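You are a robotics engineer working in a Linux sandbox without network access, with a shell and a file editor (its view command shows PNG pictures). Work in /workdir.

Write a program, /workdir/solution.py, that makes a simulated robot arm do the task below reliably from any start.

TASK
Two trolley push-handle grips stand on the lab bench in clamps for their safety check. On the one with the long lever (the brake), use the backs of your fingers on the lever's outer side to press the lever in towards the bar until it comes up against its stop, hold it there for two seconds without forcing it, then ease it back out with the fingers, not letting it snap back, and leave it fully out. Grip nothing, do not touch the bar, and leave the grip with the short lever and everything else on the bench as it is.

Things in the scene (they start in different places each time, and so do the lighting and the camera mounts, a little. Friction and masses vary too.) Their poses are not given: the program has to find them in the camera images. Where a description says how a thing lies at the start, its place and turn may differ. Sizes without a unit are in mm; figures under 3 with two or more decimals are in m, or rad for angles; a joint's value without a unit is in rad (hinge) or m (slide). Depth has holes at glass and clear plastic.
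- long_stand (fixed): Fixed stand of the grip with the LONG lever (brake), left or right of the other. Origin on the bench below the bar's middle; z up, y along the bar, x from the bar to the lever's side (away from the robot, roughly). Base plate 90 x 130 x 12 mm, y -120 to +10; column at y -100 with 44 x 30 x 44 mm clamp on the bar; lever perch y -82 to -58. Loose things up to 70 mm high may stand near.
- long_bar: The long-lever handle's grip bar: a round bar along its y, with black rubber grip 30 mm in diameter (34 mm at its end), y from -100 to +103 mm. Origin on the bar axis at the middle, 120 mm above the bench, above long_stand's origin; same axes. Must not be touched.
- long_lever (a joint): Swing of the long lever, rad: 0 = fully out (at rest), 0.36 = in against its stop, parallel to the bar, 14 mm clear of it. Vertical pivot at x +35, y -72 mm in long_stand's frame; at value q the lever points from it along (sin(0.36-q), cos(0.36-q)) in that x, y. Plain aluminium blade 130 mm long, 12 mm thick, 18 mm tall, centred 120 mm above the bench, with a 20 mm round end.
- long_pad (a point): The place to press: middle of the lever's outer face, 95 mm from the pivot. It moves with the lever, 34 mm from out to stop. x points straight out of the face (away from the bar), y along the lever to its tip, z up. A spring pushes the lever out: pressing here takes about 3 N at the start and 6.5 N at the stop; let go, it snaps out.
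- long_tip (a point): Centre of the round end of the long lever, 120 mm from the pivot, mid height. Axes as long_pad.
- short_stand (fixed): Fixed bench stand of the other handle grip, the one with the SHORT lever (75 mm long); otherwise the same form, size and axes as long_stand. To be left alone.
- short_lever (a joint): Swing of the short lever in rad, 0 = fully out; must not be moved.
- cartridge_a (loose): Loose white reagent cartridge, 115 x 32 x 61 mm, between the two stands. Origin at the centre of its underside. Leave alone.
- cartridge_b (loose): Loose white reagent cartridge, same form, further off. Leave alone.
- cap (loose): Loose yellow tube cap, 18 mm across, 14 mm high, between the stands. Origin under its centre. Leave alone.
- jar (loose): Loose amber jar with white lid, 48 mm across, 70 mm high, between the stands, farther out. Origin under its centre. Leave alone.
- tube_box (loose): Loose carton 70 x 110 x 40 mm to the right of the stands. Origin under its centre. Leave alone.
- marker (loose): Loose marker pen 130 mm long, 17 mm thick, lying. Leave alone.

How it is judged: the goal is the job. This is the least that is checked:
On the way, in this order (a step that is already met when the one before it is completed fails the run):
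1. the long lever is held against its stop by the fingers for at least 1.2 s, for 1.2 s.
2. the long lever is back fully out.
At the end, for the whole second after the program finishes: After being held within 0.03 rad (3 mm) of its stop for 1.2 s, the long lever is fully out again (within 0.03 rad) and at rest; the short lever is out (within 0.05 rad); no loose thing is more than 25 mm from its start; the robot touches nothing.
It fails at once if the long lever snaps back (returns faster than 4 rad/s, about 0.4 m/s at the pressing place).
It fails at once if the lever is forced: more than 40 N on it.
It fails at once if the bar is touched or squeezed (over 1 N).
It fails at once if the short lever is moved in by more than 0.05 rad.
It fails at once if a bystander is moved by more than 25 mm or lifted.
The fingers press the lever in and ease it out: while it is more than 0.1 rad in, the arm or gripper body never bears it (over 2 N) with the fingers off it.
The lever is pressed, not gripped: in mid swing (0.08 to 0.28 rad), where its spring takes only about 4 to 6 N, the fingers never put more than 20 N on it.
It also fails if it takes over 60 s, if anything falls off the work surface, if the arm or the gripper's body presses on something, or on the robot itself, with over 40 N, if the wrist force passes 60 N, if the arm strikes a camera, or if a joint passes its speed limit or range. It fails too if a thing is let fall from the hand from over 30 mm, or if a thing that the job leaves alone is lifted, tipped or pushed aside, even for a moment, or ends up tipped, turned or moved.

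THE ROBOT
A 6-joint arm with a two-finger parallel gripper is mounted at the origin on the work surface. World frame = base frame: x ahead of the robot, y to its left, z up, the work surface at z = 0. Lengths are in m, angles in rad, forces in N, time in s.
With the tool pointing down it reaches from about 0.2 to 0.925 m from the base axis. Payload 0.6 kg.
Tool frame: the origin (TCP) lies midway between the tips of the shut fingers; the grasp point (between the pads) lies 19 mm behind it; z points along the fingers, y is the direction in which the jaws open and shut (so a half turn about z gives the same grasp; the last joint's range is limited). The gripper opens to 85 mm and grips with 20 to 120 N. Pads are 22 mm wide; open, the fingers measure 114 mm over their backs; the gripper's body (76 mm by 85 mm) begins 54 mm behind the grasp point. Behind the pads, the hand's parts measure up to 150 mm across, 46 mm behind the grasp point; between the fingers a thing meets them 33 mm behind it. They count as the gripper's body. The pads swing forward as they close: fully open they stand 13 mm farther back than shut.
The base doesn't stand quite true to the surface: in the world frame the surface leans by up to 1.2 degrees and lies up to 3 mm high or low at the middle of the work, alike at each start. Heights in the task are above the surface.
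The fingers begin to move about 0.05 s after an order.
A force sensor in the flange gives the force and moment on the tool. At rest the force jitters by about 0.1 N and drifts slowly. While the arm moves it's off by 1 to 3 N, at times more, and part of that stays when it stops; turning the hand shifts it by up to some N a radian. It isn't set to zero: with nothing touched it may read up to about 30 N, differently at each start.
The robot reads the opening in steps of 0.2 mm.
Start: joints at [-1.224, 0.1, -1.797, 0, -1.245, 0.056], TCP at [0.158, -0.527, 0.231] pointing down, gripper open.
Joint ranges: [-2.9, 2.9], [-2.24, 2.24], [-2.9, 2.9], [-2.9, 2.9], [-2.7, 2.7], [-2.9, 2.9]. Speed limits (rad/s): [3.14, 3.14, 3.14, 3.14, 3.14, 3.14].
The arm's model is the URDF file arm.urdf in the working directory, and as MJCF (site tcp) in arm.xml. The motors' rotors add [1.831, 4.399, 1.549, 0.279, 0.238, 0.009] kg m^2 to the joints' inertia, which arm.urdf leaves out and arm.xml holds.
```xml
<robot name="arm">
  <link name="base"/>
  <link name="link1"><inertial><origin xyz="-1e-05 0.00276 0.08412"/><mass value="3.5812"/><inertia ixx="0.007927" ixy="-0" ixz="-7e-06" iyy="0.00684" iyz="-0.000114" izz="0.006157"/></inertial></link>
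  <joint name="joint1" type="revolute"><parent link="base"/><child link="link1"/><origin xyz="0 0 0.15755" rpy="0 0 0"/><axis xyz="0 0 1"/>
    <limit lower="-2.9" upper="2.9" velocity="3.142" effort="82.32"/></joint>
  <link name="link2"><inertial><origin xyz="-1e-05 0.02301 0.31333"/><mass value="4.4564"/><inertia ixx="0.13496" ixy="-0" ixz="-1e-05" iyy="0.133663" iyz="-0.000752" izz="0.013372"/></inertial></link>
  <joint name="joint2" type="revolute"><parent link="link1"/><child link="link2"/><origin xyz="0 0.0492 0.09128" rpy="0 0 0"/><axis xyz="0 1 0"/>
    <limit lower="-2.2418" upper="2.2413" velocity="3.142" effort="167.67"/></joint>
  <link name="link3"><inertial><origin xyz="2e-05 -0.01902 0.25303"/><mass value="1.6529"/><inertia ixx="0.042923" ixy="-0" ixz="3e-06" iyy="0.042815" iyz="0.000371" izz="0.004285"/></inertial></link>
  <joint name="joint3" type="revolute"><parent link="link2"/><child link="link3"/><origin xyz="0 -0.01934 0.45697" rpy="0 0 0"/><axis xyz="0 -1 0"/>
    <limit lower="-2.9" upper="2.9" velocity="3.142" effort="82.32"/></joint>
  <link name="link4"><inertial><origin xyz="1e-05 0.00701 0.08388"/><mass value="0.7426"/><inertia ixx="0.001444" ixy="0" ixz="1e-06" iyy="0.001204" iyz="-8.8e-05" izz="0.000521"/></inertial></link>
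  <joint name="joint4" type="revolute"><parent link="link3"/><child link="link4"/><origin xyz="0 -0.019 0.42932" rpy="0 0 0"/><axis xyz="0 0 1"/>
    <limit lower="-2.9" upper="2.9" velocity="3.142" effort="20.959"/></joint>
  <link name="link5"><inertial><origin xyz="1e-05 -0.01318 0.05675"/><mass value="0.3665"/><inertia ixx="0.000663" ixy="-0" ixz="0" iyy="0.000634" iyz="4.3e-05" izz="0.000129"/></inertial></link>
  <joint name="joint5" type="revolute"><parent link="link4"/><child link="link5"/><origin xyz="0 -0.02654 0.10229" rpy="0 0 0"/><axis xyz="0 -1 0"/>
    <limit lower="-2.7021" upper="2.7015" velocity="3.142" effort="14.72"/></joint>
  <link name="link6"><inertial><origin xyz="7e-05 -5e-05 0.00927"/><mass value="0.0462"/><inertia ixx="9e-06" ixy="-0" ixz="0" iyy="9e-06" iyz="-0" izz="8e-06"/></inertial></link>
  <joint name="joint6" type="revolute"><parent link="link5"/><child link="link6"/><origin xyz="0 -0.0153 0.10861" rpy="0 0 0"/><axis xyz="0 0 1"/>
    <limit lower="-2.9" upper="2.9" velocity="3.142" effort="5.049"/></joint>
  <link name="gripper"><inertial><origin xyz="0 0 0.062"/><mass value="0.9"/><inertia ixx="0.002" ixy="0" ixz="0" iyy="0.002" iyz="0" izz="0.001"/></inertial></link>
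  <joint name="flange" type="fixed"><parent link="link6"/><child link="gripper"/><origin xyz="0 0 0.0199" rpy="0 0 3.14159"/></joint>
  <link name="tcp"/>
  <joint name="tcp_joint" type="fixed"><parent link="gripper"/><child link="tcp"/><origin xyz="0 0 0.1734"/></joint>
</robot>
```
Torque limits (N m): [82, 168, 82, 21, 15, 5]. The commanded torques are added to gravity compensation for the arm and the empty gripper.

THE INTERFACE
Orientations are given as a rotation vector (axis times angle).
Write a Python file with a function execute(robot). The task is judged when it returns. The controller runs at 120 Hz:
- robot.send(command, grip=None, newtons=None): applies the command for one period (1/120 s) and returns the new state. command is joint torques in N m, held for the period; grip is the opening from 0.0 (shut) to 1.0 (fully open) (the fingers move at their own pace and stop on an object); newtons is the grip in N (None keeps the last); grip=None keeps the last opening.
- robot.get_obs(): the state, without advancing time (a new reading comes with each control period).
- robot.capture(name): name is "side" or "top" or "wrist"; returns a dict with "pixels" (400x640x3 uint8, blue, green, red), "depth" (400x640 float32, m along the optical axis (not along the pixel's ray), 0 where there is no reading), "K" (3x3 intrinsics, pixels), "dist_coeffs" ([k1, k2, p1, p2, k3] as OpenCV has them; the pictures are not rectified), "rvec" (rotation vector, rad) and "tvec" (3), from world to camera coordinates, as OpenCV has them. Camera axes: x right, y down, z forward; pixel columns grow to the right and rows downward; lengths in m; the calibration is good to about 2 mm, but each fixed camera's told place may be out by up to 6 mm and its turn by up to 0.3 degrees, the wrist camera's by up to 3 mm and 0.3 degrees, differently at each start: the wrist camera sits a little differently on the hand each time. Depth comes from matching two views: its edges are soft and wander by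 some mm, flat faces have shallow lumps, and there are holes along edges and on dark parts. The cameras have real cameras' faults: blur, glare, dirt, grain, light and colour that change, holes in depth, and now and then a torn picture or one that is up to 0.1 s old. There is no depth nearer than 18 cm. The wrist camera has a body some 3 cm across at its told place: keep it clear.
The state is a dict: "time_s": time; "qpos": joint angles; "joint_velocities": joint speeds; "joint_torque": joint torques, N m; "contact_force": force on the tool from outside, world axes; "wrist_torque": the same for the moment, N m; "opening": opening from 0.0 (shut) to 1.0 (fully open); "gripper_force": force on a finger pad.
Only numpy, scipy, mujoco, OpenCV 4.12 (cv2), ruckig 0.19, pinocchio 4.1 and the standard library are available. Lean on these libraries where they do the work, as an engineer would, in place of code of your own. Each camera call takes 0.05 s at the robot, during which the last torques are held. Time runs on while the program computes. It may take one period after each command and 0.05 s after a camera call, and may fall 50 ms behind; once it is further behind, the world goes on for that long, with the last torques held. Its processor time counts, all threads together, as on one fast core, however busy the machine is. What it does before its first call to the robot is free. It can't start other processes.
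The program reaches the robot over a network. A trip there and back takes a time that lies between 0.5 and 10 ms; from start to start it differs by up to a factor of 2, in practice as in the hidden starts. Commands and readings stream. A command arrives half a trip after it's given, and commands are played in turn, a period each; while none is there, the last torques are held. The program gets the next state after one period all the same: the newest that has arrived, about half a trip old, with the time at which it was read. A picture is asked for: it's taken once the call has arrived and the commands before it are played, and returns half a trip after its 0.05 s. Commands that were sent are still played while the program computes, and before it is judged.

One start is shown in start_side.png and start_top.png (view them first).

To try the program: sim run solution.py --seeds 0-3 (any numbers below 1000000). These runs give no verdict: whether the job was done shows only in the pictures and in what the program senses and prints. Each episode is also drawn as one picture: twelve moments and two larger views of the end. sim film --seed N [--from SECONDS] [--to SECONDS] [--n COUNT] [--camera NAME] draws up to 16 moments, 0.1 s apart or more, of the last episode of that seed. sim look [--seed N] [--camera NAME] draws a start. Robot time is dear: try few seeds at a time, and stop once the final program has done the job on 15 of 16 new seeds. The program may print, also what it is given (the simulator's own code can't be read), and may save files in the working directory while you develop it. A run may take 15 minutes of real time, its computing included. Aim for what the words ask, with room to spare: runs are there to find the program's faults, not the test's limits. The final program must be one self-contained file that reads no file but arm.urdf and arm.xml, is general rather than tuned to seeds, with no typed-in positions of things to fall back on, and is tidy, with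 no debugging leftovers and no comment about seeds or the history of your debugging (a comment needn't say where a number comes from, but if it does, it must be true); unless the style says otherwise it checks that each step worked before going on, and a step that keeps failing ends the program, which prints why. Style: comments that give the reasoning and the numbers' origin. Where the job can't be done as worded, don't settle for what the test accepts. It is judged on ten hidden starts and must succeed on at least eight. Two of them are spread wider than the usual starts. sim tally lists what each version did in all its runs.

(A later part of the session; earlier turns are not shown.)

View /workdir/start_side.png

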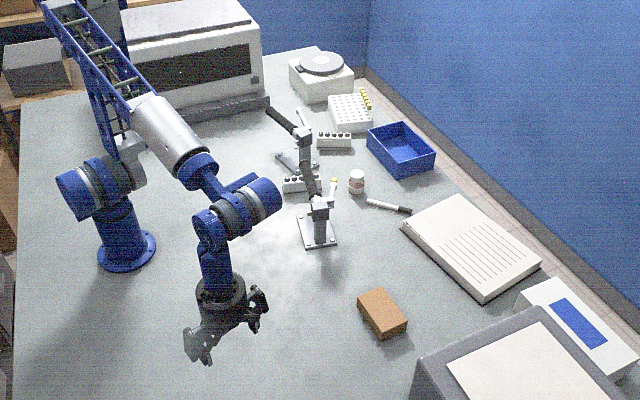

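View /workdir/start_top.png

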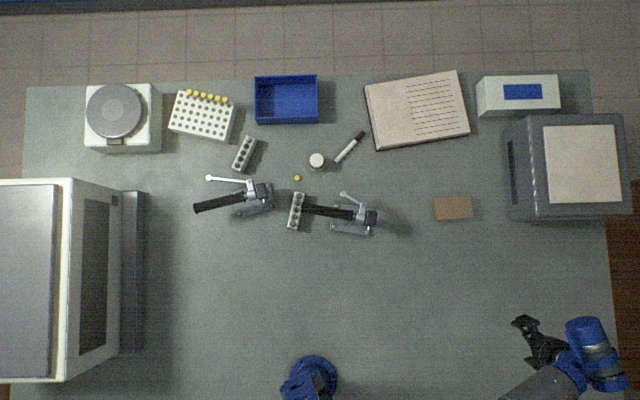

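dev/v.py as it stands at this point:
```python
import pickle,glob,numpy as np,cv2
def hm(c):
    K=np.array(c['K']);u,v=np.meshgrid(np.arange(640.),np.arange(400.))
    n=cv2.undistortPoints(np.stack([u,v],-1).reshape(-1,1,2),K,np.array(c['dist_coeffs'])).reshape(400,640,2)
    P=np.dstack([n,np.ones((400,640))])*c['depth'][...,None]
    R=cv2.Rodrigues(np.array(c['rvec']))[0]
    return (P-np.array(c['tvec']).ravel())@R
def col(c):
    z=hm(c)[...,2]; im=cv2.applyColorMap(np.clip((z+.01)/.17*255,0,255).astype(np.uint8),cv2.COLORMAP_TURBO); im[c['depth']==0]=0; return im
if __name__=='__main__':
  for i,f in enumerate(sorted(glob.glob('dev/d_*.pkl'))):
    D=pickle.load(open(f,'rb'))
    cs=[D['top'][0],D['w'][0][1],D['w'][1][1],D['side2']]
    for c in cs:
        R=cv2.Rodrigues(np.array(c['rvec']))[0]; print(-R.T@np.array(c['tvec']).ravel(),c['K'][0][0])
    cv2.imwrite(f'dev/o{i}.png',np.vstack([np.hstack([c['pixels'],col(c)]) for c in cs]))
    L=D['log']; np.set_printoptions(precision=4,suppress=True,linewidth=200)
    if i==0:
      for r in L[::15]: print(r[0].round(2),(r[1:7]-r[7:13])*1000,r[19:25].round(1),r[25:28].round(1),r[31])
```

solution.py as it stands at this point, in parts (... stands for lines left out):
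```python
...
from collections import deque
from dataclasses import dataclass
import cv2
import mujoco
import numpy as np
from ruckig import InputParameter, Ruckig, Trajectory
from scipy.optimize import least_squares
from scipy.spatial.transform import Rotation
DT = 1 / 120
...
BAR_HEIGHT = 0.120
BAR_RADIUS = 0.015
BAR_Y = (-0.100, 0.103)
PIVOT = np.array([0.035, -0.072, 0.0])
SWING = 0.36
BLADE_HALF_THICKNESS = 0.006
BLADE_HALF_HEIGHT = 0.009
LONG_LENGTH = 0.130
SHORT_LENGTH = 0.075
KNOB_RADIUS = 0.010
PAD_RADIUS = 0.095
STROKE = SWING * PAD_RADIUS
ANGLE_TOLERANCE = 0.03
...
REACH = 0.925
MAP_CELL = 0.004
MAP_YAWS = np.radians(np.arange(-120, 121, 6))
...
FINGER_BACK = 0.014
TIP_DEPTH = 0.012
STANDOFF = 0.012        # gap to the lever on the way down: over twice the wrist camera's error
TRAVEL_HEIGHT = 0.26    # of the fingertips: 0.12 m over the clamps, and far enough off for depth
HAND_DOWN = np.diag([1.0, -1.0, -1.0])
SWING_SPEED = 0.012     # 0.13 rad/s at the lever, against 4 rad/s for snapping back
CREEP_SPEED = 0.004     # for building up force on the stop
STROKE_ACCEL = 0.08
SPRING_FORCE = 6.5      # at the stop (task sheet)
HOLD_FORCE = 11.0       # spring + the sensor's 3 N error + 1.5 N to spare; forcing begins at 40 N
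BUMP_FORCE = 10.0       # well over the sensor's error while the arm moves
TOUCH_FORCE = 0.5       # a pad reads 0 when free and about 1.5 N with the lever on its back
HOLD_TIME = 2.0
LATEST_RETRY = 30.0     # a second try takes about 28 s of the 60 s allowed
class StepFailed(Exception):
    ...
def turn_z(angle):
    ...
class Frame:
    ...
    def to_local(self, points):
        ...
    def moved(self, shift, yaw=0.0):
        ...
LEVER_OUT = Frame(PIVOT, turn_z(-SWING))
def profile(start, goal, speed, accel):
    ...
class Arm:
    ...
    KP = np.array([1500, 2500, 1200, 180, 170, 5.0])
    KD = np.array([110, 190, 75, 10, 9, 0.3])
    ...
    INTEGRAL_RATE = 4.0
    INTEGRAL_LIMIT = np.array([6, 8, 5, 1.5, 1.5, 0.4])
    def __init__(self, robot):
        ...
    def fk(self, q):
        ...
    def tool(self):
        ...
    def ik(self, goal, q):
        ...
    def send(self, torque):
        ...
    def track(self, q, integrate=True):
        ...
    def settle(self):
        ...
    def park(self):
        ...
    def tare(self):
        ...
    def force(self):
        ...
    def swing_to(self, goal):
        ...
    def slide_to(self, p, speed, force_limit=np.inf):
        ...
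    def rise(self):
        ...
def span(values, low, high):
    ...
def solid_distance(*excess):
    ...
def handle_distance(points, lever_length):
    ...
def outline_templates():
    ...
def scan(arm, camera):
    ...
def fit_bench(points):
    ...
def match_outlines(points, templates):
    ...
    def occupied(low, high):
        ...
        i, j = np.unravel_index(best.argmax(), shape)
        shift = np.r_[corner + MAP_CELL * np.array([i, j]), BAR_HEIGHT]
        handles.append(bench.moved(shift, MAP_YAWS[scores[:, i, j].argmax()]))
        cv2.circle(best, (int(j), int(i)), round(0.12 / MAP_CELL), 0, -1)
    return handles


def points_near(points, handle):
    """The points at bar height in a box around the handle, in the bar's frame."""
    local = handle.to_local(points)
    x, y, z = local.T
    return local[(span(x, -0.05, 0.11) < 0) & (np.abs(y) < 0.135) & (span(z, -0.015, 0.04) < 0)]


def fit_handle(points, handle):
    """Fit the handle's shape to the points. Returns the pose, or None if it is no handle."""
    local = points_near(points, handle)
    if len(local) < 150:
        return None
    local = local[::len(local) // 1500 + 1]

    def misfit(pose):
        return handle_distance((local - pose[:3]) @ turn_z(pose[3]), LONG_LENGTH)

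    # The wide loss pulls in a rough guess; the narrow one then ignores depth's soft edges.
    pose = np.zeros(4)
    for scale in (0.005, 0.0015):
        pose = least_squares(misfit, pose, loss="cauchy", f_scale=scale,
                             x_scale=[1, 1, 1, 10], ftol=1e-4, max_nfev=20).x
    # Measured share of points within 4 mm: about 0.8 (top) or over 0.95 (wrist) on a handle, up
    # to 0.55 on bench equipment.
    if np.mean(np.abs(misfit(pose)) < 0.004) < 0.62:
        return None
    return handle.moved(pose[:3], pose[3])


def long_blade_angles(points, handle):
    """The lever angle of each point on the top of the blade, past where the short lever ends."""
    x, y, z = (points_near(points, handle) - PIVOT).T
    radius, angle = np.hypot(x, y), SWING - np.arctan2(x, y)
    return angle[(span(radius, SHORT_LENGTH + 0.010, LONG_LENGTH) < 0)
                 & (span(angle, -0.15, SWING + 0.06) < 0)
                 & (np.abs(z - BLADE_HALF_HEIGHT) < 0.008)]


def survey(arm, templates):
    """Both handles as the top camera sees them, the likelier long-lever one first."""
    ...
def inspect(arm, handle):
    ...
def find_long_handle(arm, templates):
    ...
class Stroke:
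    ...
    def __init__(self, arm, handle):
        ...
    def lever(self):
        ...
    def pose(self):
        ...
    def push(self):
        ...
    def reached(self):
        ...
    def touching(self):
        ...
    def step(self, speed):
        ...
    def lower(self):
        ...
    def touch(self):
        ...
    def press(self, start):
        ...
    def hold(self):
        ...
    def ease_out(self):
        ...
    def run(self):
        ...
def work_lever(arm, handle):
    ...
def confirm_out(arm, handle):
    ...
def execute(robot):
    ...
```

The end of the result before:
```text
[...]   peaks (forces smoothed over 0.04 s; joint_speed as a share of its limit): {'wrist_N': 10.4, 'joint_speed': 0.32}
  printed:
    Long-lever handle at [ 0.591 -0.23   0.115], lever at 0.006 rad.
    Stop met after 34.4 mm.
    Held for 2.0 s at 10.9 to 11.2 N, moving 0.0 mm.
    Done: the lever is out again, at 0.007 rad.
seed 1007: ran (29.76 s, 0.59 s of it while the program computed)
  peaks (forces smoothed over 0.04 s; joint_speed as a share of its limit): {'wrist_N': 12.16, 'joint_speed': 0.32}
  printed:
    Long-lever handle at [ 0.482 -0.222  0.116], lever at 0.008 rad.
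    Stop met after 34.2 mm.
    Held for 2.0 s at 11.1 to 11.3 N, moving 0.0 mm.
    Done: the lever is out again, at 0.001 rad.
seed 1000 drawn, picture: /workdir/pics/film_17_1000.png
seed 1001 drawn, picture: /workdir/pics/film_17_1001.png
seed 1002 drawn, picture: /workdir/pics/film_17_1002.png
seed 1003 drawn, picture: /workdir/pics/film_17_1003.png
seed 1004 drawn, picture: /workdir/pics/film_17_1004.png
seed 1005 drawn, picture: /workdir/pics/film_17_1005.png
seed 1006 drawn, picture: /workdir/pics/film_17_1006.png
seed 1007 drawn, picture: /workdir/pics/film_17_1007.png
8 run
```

```bash
cd /workdir; cat solution.py dev/wrap2.py dev/wrap.py > dev/rec.py; sim run dev/rec.py --seeds 1004; cat > dev/t2.py <<'E'
import pickle,numpy as np,glob,sys,os
sys.path.insert(0,'.'); sys.path.insert(0,'dev')
from solution import *
from v import col
np.set_printoptions(precision=3,suppress=True,linewidth=200)
class A:
    def __init__(s,l): s.l=list(l); s.robot=s
    def park(s): pass
    def capture(s,n): return s.l.pop(0)
T=outline_templates()
f=max(glob.glob('dev/r_*.pkl'),key=os.path.getmtime); print(f)
CC=pickle.load(open(f,'rb'))['C']; print([(n,t) for n,t,c in CC]); C=[c for n,t,c in CC]
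sh=lambda P,h: np.mean(abs(handle_distance(points_near(P,h),.13))<.004).round(2)
for k in range(0,len(C),3):
    P=scan(A(C[k:k+3]),'')
    if CC[k][0]=='top': R=match_outlines(P,T); H=[fit_handle(P,h) for h in R]; print([h.p for h in R])
    print(CC[k][0],[(h.p,sh(P,h),len(long_blade_angles(P,h))) if h else None for h in [fit_handle(P,h) if h else None for h in H]])
cv2.imwrite('dev/o.png',np.vstack([np.hstack([c['pixels'],col(c)]) for c in C[::3][:5]]))
E
python dev/t2.py
```

View /workdir/dev/o.png

```text
seed 1004: ran (11.02 s, 1.03 s of it while the program computed)
  peaks (forces smoothed over 0.04 s; joint_speed as a share of its limit): {'wrist_N': 1.37, 'joint_speed': 0.32}
  printed:
    Stopped: the wrist camera finds no handle with a long lever at rest.
    dev/r_225407768.pkl
seed 1004 drawn, picture: /workdir/pics/film_18_1004.png
1 run
dev/r_225407768.pkl
[('top', 0.3583), ('top', 0.3583), ('top', 0.3583), ('wrist', 4.8917), ('wrist', 4.8917), ('wrist', 4.8917), ('wrist', 5.975), ('wrist', 5.975), ('wrist', 5.975), ('wrist', 8.1583), ('wrist', 8.1583), ('wrist', 8.1583), ('wrist', 9.2083), ('wrist', 9.2083), ('wrist', 9.2083)]
[array([ 0.567, -0.159,  0.11 ]), array([0.431, 0.173, 0.113]), array([ 0.667, -0.666,  0.105])]
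top [(array([ 0.567, -0.157,  0.11 ]), np.float64(0.76), 0), (array([0.43 , 0.177, 0.113]), np.float64(0.83), 9), None]
wrist [None, None, None]
wrist [None, None, None]
wrist [None, (array([0.432, 0.181, 0.123]), np.float64(0.98), 0), None]
wrist [None, (array([0.432, 0.181, 0.123]), np.float64(0.96), 0), None]
```

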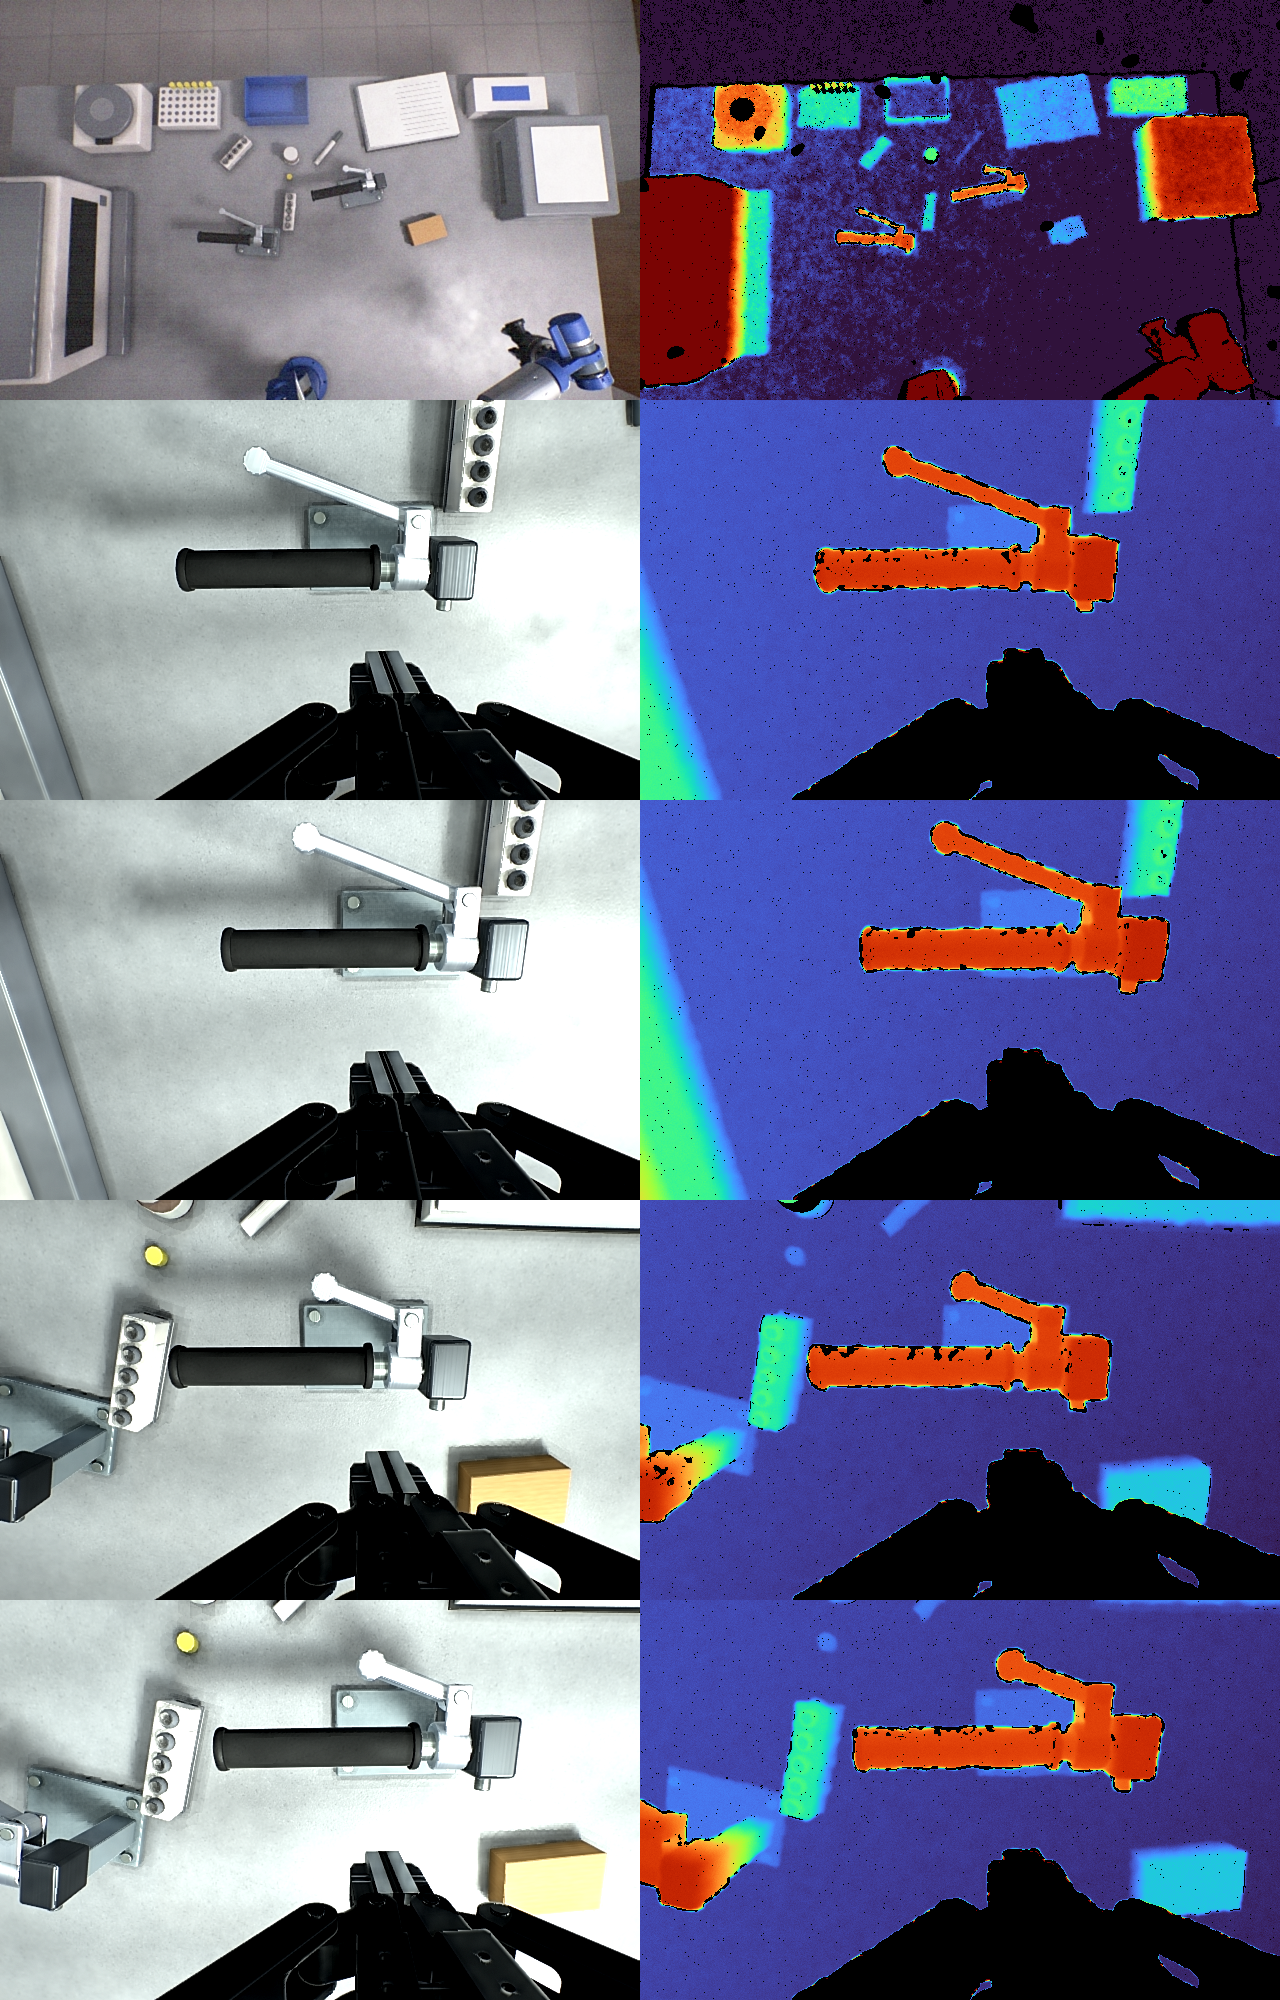

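```bash
cd /workdir; cp solution.py dev/old.py; python - <<'E'
s=open('solution.py').read()
a=s.index('def points_near'); b=s.index('def long_blade_angles')
s=s[:a]+'''def points_near(points, handle):
    """The points in a box around the handle, in the bar's frame. It ends above any loose thing."""
    local = handle.to_local(points)
    x, y, z = local.T
    return local[(span(x, -0.05, 0.11) < 0) & (np.abs(y) < 0.135) & (span(z, -0.02, 0.06) < 0)]


def fit_handle(points, handle):
    """Fit the handle's shape to the points. Returns the pose, or None if it is no handle."""
    local = points_near(points, handle)
    if len(local) < 150:
        return None
    # The two cameras can differ by over 10 mm in height, so set the height first: seen from
    # above, the middle of a handle's points lies about 12 mm over the bar's axis.
    handle = handle.moved([0, 0, np.median(local[:, 2]) - 0.012])
    local = points_near(points, handle)
    local = local[::len(local) // 1500 + 1]

    def misfit(pose):
        return handle_distance((local - pose[:3]) @ turn_z(pose[3]), LONG_LENGTH)

    # The first loss pulls in a rough guess; the second ignores soft edges and neighbours.
    pose = np.zeros(4)
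    for loss, scale in (("soft_l1", 0.004), ("cauchy", 0.0015)):
        pose = least_squares(misfit, pose, loss=loss, f_scale=scale,
                             x_scale=[0.005, 0.005, 0.005, 0.05], ftol=1e-4, max_nfev=30).x
    # Measured share of points within 4 mm: 0.7 or more on a handle, up to about 0.55 on bench
    # equipment. Points over 25 mm off are left out, as they may be the other handle's.
    distance = np.abs(misfit(pose))
    if np.sum(distance < 0.004) <= 0.62 * np.sum(distance < 0.025):
        return None
    return handle.moved(pose[:3], pose[3])


'''+s[b:]
open('solution.py','w').write(s)
E
cat > dev/t3.py <<'E'
import pickle,numpy as np,glob,sys,os,time
sys.path.insert(0,'.'); sys.path.insert(0,'dev')
from solution import *
import old
np.set_printoptions(precision=3,suppress=True,linewidth=200)
class A:
    def __init__(s,l): s.l=list(l); s.robot=s
    def park(s): pass
    def capture(s,n): return s.l.pop(0)
T=outline_templates(); rng=np.random.default_rng(0)
def sh(P,h):
    d=abs(handle_distance(points_near(P,h),.13)); return float(((d<.004).sum()/(d<.025).sum()).round(2))
for f in sorted(glob.glob('dev/r_*.pkl')):
    C=[c for n,t,c in pickle.load(open(f,'rb'))['C']]; P=scan(A(C[:3]),'top'); R=match_outlines(P,T); H=[fit_handle(P,h) for h in R]
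    print([(sh(P,h),len(long_blade_angles(P,h))) if h else ('no',sh(P,r)) for h,r in zip(H,R)],end=' ')
    h=max([h for h in H if h][:2],key=lambda h:len(long_blade_angles(P,h))); W=scan(A(C[3:6]),'wrist'); g=fit_handle(W,h)
    print(sh(W,g),len(long_blade_angles(W,g)),'off',g.to_local(h.p)*1e3,'medz',np.median(points_near(W,g)[:,2]).round(4),end=' ')
    W=points_near(W,g.moved([0,0,0]))@g.R.T+g.p if 0 else W[np.linalg.norm(W-g.p,axis=1)<.25]
    for fn in (old.fit_handle,fit_handle):
        e=[]
        for k in range(30):
            r=fn(W,g.moved(rng.uniform(-1,1,3)*[.015,.018,.02],rng.uniform(-.1,.1))); e.append(np.linalg.norm(r.p-g.p) if r else 1)
        e=np.array(e); print('| bad',(e>.002).sum(),'max',(e[e<1].max()*1e3).round(1),end=' ')
    print()
E
OMP_NUM_THREADS=1 python dev/t3.py
```

```text
[(0.77, 0), (0.77, 10), ('no', 0.14)] 0.97 1132 off [ 4.752 10.795  1.65 ] medz 0.0131 | bad 9 max 0.7 | bad 0 max 1.1 
[(0.78, 18), (0.79, 0), ('no', 0.03)] 0.96 1321 off [  1.507   5.241 -10.567] medz 0.0129 | bad 9 max 1.9 | bad 0 max 1.5 
[(0.79, 16), (0.78, 0), ('no', 0.13)] 0.97 1044 off [ 2.693 -4.319 -2.222] medz 0.0131 | bad 9 max 1.2 | bad 0 max 0.8 
[(0.79, 6), (0.77, 0), ('no', 0.03)] 0.97 1044 off [-1.549  4.56  -3.781] medz 0.0131 | bad 13 max 0.8 | bad 0 max 1.0 
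[(0.78, 7), (0.8, 0), ('no', 0.09)] 0.97 927 off [6.89  5.525 1.151] medz 0.0133 | bad 9 max 1.7 | bad 0 max 0.9 
[(0.76, 11), (0.78, 0), ('no', 0.13)] 0.97 1049 off [-0.38   0.94  -7.939] medz 0.0132 | bad 8 max 1.8 | bad 0 max 1.7 
[(0.74, 0), (0.81, 9), ('no', 0.26)] 0.97 1103 off [-4.305 -2.839 -9.687] medz 0.0132 | bad 12 max 0.6 | bad 0 max 0.3
```

```bash
cd /workdir; python - <<'E'
s=open('solution.py').read()
s=s.replace("about 12 mm over the bar's axis","about 13 mm over the bar's axis").replace("np.median(local[:, 2]) - 0.012","np.median(local[:, 2]) - 0.013")
s=s.replace("& (np.abs(z - BLADE_HALF_HEIGHT) < 0.008)]","& (np.abs(z) < BLADE_HALF_HEIGHT + 0.008)]").replace("each point on the top of the blade","each point on the blade")
open('solution.py','w').write(s)
E
cat > dev/t4.py <<'E'
import pickle,numpy as np,glob,sys,types
src=open('solution.py').read().replace("    if np.sum(distance < 0.004) <=","    print(round(np.sum(distance < 0.004)/np.sum(distance < 0.025),2),end=' ')\n    if np.sum(distance < 0.004) <=")
S=types.ModuleType('S'); sys.modules['S']=S; exec(src,S.__dict__); globals().update(S.__dict__)
class A:
    def __init__(s,l): s.l=list(l); s.robot=s
    def park(s): pass
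    def capture(s,n): return s.l.pop(0)
T=outline_templates()
for f in sorted(glob.glob('dev/r_*.pkl')):
    C=[c for n,t,c in pickle.load(open(f,'rb'))['C']]; P=scan(A(C[:3]),'top'); H=[fit_handle(P,h) for h in match_outlines(P,T)]
    print([len(long_blade_angles(P,h)) for h in H if h],end=' ')
    h=max([h for h in H if h][:2],key=lambda h:len(long_blade_angles(P,h))); W=scan(A(C[3:6]),'wrist'); g=fit_handle(W,h); a=long_blade_angles(W,g); print(len(a),np.median(a).round(3))
E
python dev/t4.py; sim run solution.py --seeds 1004
```

```text
0.77 0.77 0.36 [0, 40] 0.97 1276 0.011
0.78 0.79 0.3 [45, 0] 0.96 1439 0.014
0.78 0.77 0.36 [45, 0] 0.97 1124 0.0
0.78 0.77 0.49 [30, 0] 0.96 1149 0.003
0.77 0.79 0.28 [36, 0] 0.97 1034 0.003
0.75 0.78 0.45 [52, 0] 0.97 1139 0.002
0.74 0.81 0.27 [0, 46] 0.97 1210 0.004
seed 1004: ran (27.95 s, 0.43 s of it while the program computed)
  peaks (forces smoothed over 0.04 s; joint_speed as a share of its limit): {'wrist_N': 13.58, 'joint_speed': 0.32}
  printed:
    Long-lever handle at [0.434 0.178 0.123], lever at 0.010 rad.
    Stop met after 33.3 mm.
    Held for 2.0 s at 11.1 to 11.3 N, moving 0.0 mm.
    Done: the lever is out again, at 0.005 rad.
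seed 1004 drawn, picture: /workdir/pics/film_19_1004.png
1 run
```

```bash
cd /workdir; sed -i 's/0.7 or more on a handle, up to about 0.55 on bench/0.7 or more on a handle, up to about 0.5 on bench/' solution.py; sim run solution.py --seeds 2000-2007 | grep -v drawn
```

```text
seed 2000: ran (29.74 s, 0.97 s of it while the program computed)
  peaks (forces smoothed over 0.04 s; joint_speed as a share of its limit): {'wrist_N': 11.87, 'joint_speed': 0.32}
  printed:
    Long-lever handle at [ 0.493 -0.206  0.116], lever at 0.003 rad.
    Stop met after 33.8 mm.
    Held for 2.0 s at 10.9 to 11.2 N, moving 0.0 mm.
    Done: the lever is out again, at 0.006 rad.
seed 2001: ran (29.28 s, 0.49 s of it while the program computed)
  peaks (forces smoothed over 0.04 s; joint_speed as a share of its limit): {'wrist_N': 13.36, 'joint_speed': 0.32}
  printed:
    Long-lever handle at [ 0.51  -0.306  0.116], lever at 0.002 rad.
    Stop met after 34.5 mm.
    Held for 2.0 s at 11.0 to 11.3 N, moving 0.0 mm.
    Done: the lever is out again, at 0.005 rad.
seed 2002: ran (30.16 s, 1.07 s of it while the program computed)
  peaks (forces smoothed over 0.04 s; joint_speed as a share of its limit): {'wrist_N': 12.44, 'joint_speed': 0.32}
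  printed:
    Long-lever handle at [ 0.453 -0.25   0.115], lever at 0.003 rad.
    Stop met after 34.1 mm.
    Held for 2.0 s at 10.8 to 11.1 N, moving 0.0 mm.
    Done: the lever is out again, at 0.001 rad.
seed 2003: ran (29.7 s, 0.89 s of it while the program computed)
  peaks (forces smoothed over 0.04 s; joint_speed as a share of its limit): {'wrist_N': 12.41, 'joint_speed': 0.32}
  printed:
    Long-lever handle at [ 0.448 -0.204  0.114], lever at 0.007 rad.
    Stop met after 34.1 mm.
    Held for 2.0 s at 11.0 to 11.1 N, moving 0.0 mm.
    Done: the lever is out again, at 0.001 rad.
seed 2004: ran (29.04 s, 0.57 s of it while the program computed)
  peaks (forces smoothed over 0.04 s; joint_speed as a share of its limit): {'wrist_N': 12.46, 'joint_speed': 0.32}
  printed:
    Long-lever handle at [0.469 0.319 0.122], lever at 0.001 rad.
    Stop met after 34.6 mm.
    Held for 2.0 s at 11.0 to 11.3 N, moving 0.0 mm.
    Done: the lever is out again, at 0.007 rad.
seed 2005: ran (30.84 s, 1.03 s of it while the program computed)
  peaks (forces smoothed over 0.04 s; joint_speed as a share of its limit): {'wrist_N': 12.71, 'joint_speed': 0.32}
  printed:
    Long-lever handle at [0.384 0.304 0.122], lever at 0.001 rad.
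    Stop met after 33.4 mm.
    Held for 2.0 s at 10.9 to 11.2 N, moving 0.0 mm.
    Done: the lever is out again, at 0.004 rad.
seed 2006: ran (28.05 s, 1.12 s of it while the program computed)
  peaks (forces smoothed over 0.04 s; joint_speed as a share of its limit): {'wrist_N': 12.52, 'joint_speed': 0.32}
  printed:
    Long-lever handle at [ 0.418 -0.208  0.116], lever at 0.002 rad.
    Stop met after 34.7 mm.
    Held for 2.0 s at 10.9 to 11.2 N, moving 0.0 mm.
    Done: the lever is out again, at 0.004 rad.
seed 2007: ran (29.0 s, 0.62 s of it while the program computed)
  peaks (forces smoothed over 0.04 s; joint_speed as a share of its limit): {'wrist_N': 13.27, 'joint_speed': 0.32}
  printed:
    Long-lever handle at [ 0.437 -0.285  0.114], lever at 0.002 rad.
    Stop met after 33.1 mm.
    Held for 2.0 s at 10.8 to 11.1 N, moving 0.0 mm.
    Done: the lever is out again, at -0.001 rad.
8 run
```

```bash
cd /workdir; sim run solution.py --seeds 2008-2015 | grep -v drawn; sim tally; sim film --seed 2005 --from 9 --to 26 --n 9 --camera wrist; python - <<'E'
import cv2,glob,numpy as np
I=[cv2.resize(cv2.imread(glob.glob(f'pics/film_*_{s}.png')[0])[675:],(800,300)) for s in range(2000,2016)]
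cv2.imwrite('dev/o.png',np.vstack([np.hstack(I[i:i+2]) for i in range(0,16,2)]))
E
ls pics | grep part
```

View /workdir/dev/o.png

```text
seed 2008: ran (28.06 s, 1.0 s of it while the program computed)
  peaks (forces smoothed over 0.04 s; joint_speed as a share of its limit): {'wrist_N': 13.35, 'joint_speed': 0.32}
  printed:
    Long-lever handle at [ 0.531 -0.106  0.119], lever at 0.002 rad.
    Stop met after 33.8 mm.
    Held for 2.0 s at 10.9 to 11.2 N, moving 0.0 mm.
    Done: the lever is out again, at 0.005 rad.
seed 2009: ran (28.13 s, 0.67 s of it while the program computed)
  peaks (forces smoothed over 0.04 s; joint_speed as a share of its limit): {'wrist_N': 12.29, 'joint_speed': 0.32}
  printed:
    Long-lever handle at [0.493 0.116 0.121], lever at 0.005 rad.
    Stop met after 33.9 mm.
    Held for 2.0 s at 11.0 to 11.3 N, moving 0.0 mm.
    Done: the lever is out again, at -0.001 rad.
seed 2010: ran (28.19 s, 0.57 s of it while the program computed)
  peaks (forces smoothed over 0.04 s; joint_speed as a share of its limit): {'wrist_N': 11.56, 'joint_speed': 0.32}
  printed:
    Long-lever handle at [0.565 0.134 0.12 ], lever at 0.004 rad.
    Stop met after 33.9 mm.
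    Held for 2.0 s at 10.9 to 11.2 N, moving 0.1 mm.
    Done: the lever is out again, at 0.003 rad.
seed 2011: ran (29.62 s, 0.42 s of it while the program computed)
  peaks (forces smoothed over 0.04 s; joint_speed as a share of its limit): {'wrist_N': 11.61, 'joint_speed': 0.32}
  printed:
    Long-lever handle at [ 0.484 -0.158  0.117], lever at 0.003 rad.
    Stop met after 33.8 mm.
    Held for 2.0 s at 11.0 to 11.3 N, moving 0.0 mm.
    Done: the lever is out again, at 0.006 rad.
seed 2012: ran (28.37 s, 0.71 s of it while the program computed)
  peaks (forces smoothed over 0.04 s; joint_speed as a share of its limit): {'wrist_N': 12.5, 'joint_speed': 0.32}
  printed:
    Long-lever handle at [0.408 0.182 0.122], lever at 0.005 rad.
    Stop met after 34.0 mm.
    Held for 2.0 s at 10.9 to 11.2 N, moving 0.0 mm.
    Done: the lever is out again, at 0.009 rad.
seed 2013: ran (29.34 s, 0.46 s of it while the program computed)
  peaks (forces smoothed over 0.04 s; joint_speed as a share of its limit): {'wrist_N': 11.48, 'joint_speed': 0.32}
  printed:
    Long-lever handle at [ 0.444 -0.298  0.112], lever at 0.003 rad.
    Stop met after 33.8 mm.
    Held for 2.0 s at 11.0 to 11.3 N, moving 0.0 mm.
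    Done: the lever is out again, at 0.004 rad.
seed 2014: ran (28.23 s, 0.51 s of it while the program computed)
  peaks (forces smoothed over 0.04 s; joint_speed as a share of its limit): {'wrist_N': 12.67, 'joint_speed': 0.32}
  printed:
    Long-lever handle at [0.557 0.18  0.118], lever at 0.005 rad.
    Stop met after 33.3 mm.
    Held for 2.0 s at 11.1 to 11.4 N, moving 0.0 mm.
    Done: the lever is out again, at 0.002 rad.
seed 2015: ran (29.72 s, 0.54 s of it while the program computed)
  peaks (forces smoothed over 0.04 s; joint_speed as a share of its limit): {'wrist_N': 10.53, 'joint_speed': 0.32}
  printed:
    Long-lever handle at [ 0.531 -0.248  0.117], lever at 0.011 rad.
    Stop met after 33.9 mm.
    Held for 2.0 s at 10.9 to 11.3 N, moving 0.0 mm.
    Done: the lever is out again, at 0.005 rad.
8 run
version 1, dev/p1.py: 2 runs, on seeds 1-2; peak wrist force 1 N, highest fall 0 mm, largest shift of a thing to be left alone 0 mm
version 2, dev/rec.py: 2 runs, on seeds 1-2; peak wrist force 13 N, highest fall 0 mm, largest shift of a thing to be left alone 0 mm
version 3, dev/probe.py: 1 runs, on seeds 1; peak wrist force 4 N, highest fall 0 mm, largest shift of a thing to be left alone 0 mm
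version 4, dev/rec.py: 4 runs, on seeds 9-12; peak wrist force 14 N, highest fall 0 mm, largest shift of a thing to be left alone 0 mm
version 5, solution.py: 8 runs, on seeds 1000-1007; peak wrist force 13 N, highest fall 0 mm, largest shift of a thing to be left alone 0 mm
version 6, dev/rec.py: 1 runs, on seeds 1004; peak wrist force 1 N, highest fall 0 mm, largest shift of a thing to be left alone 0 mm
version 7, solution.py: 1 runs, on seeds 1004; peak wrist force 14 N, highest fall 0 mm, largest shift of a thing to be left alone 0 mm
version 8, solution.py as it stands: 16 runs, on seeds 2000-2015; peak wrist force 13 N, highest fall 0 mm, largest shift of a thing to be left alone 0 mm
picture: /workdir/pics/part_2_2005.png
part_0_1.png
part_1_9.png
part_2_2005.png
```

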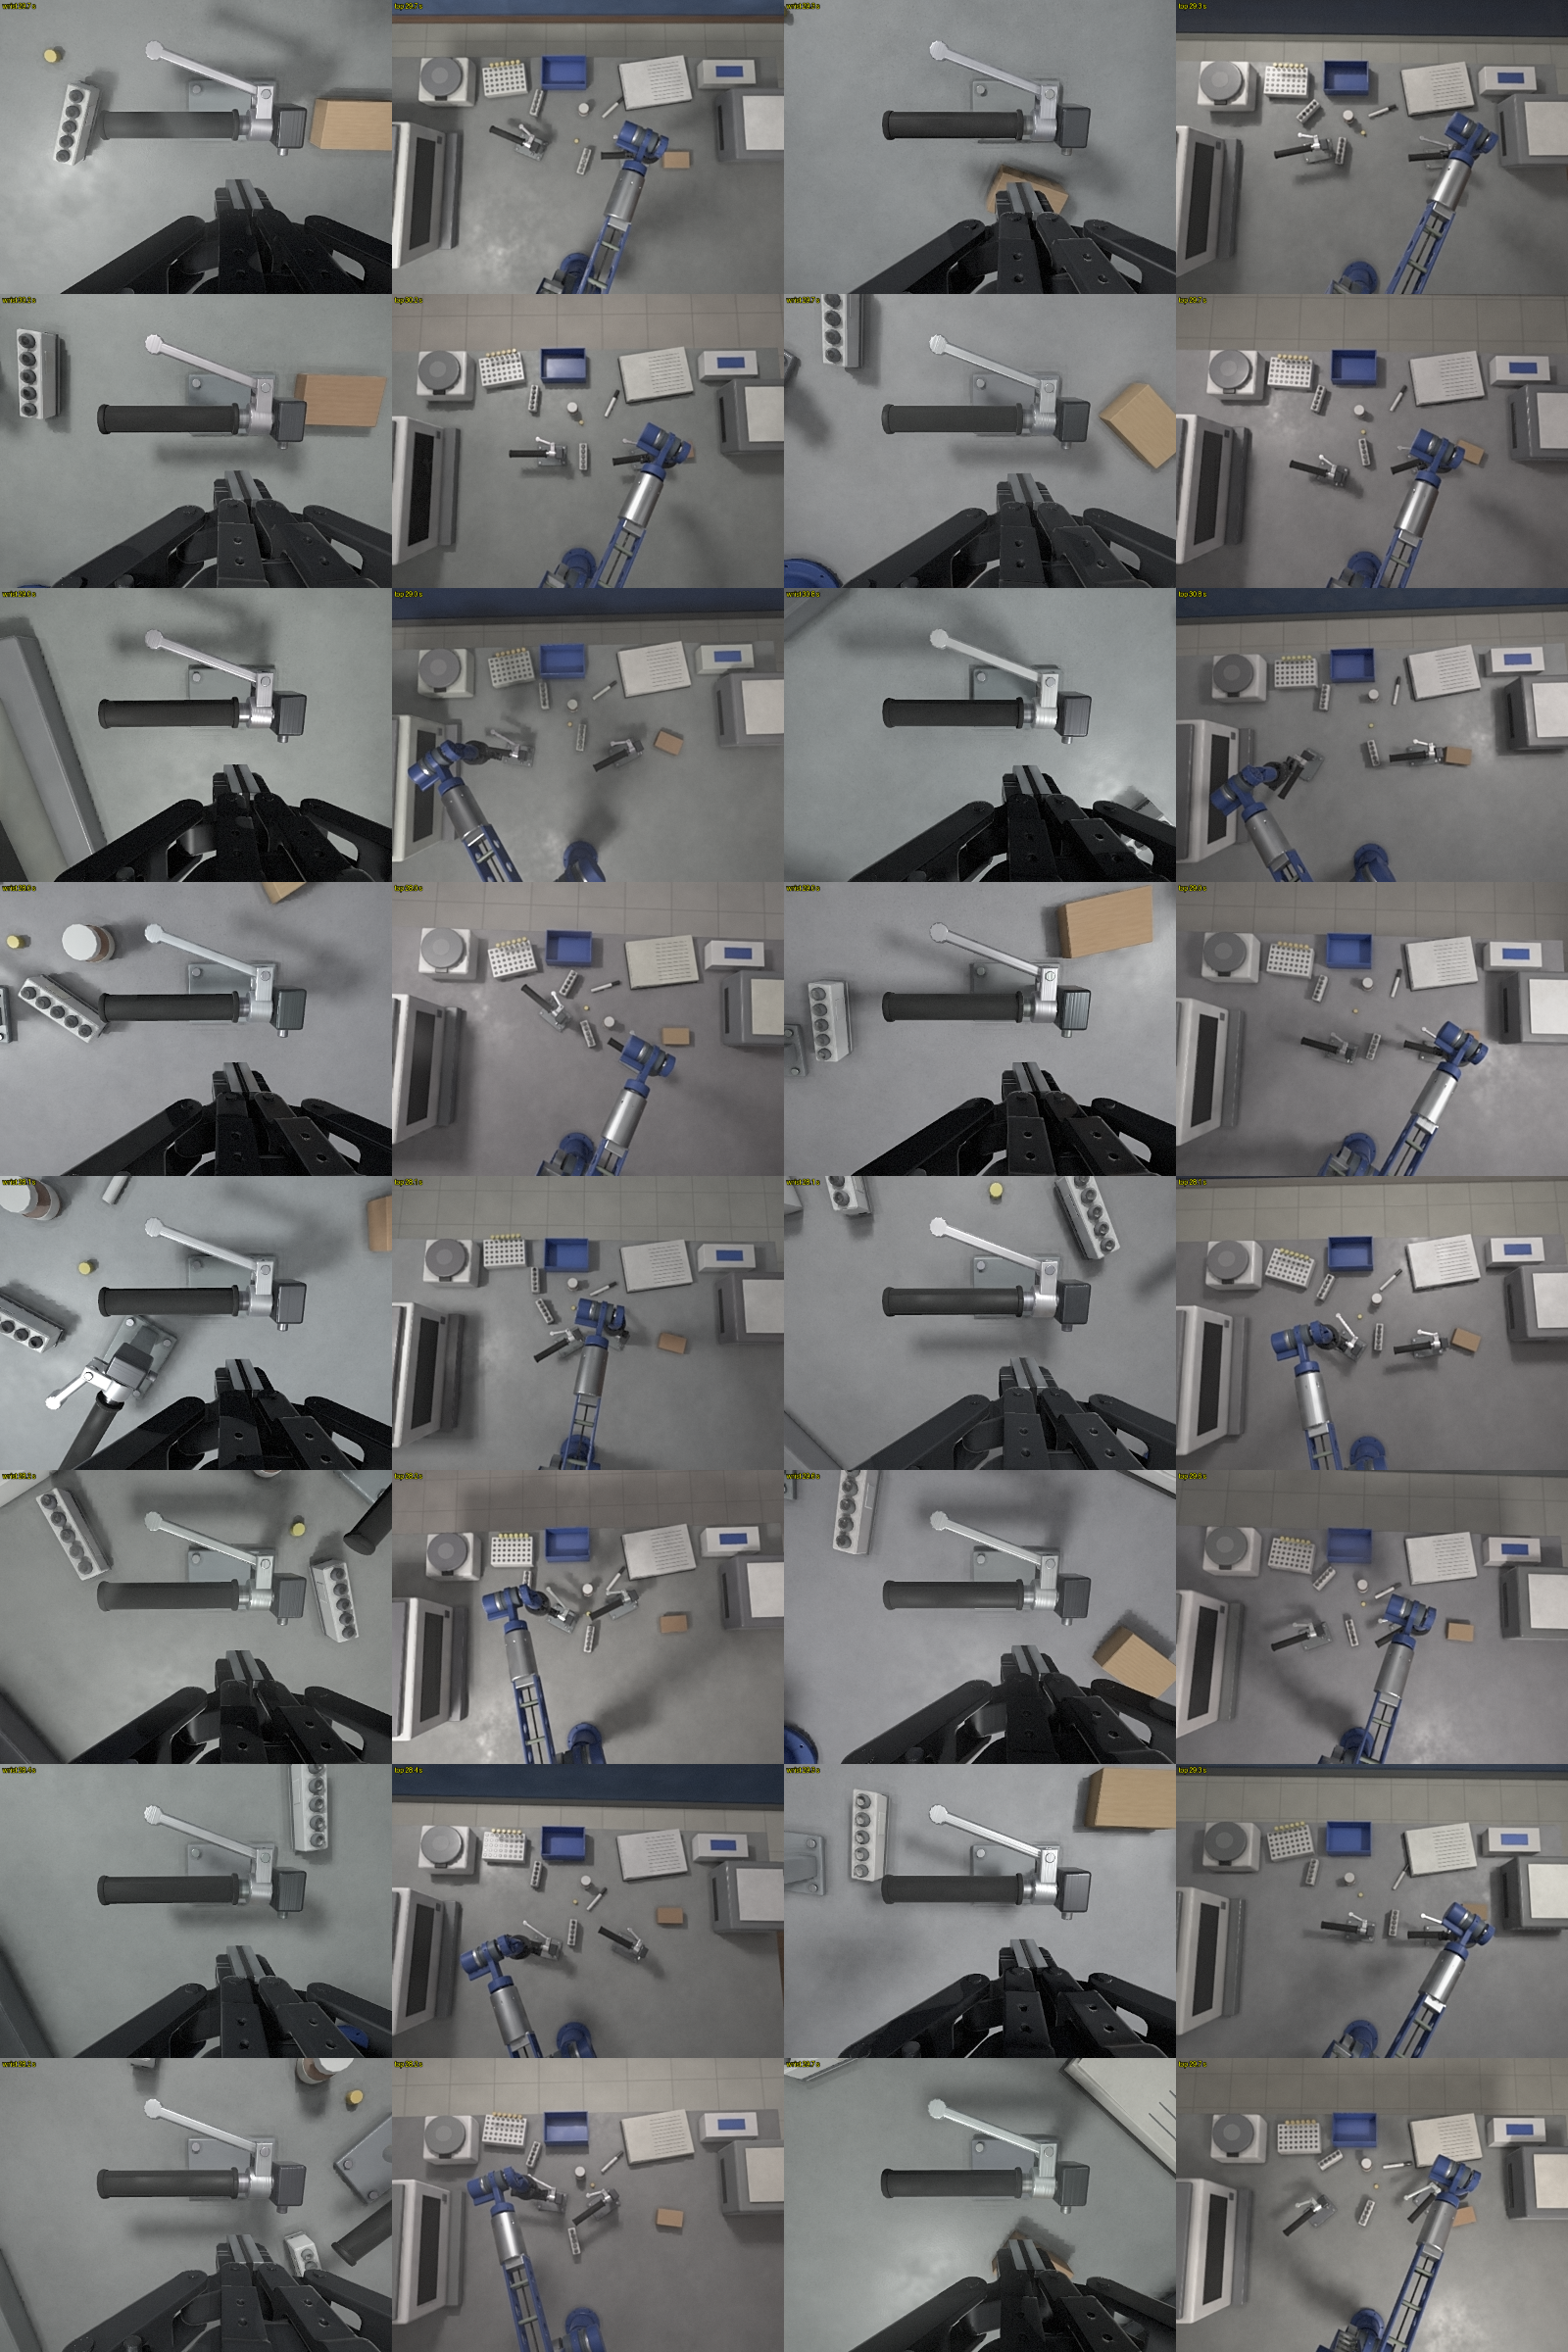

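View /workdir/pics/part_2_2005.png

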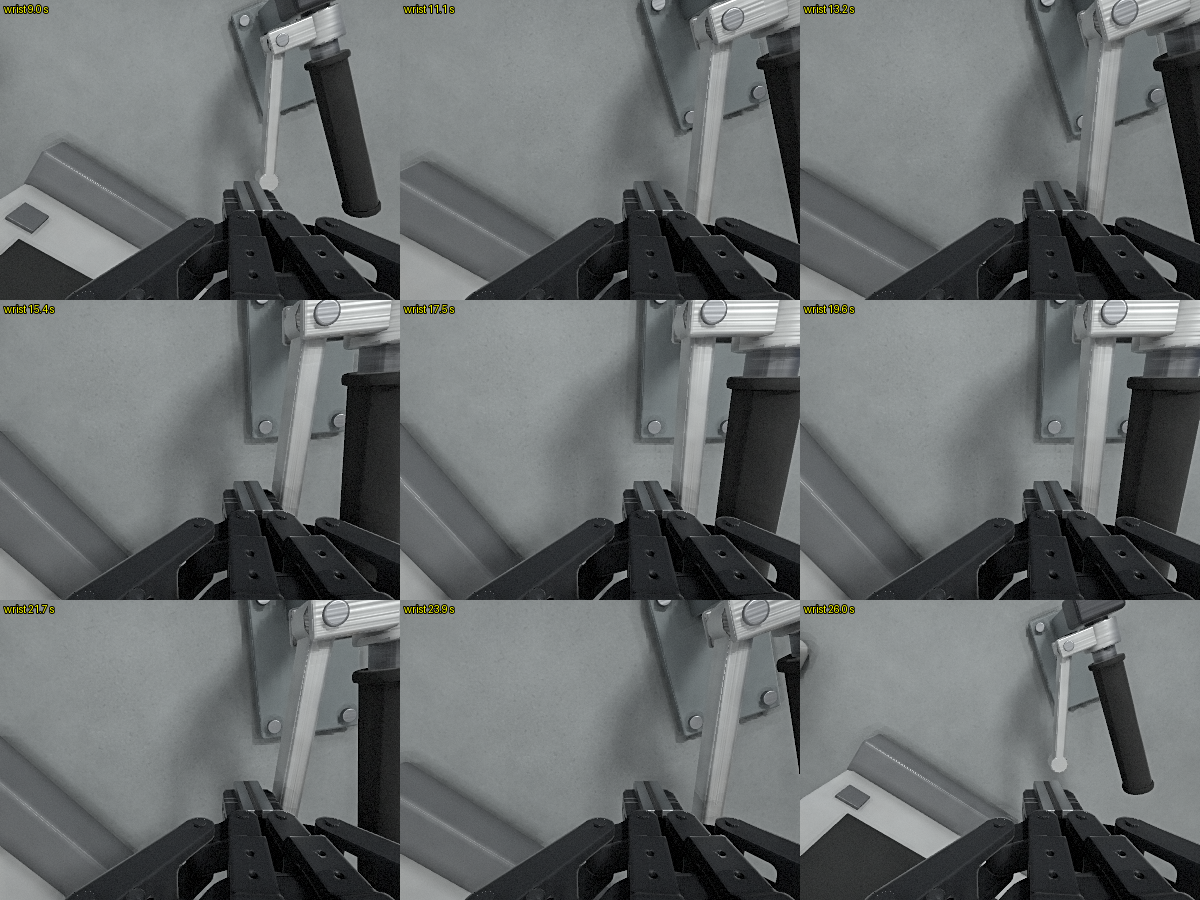

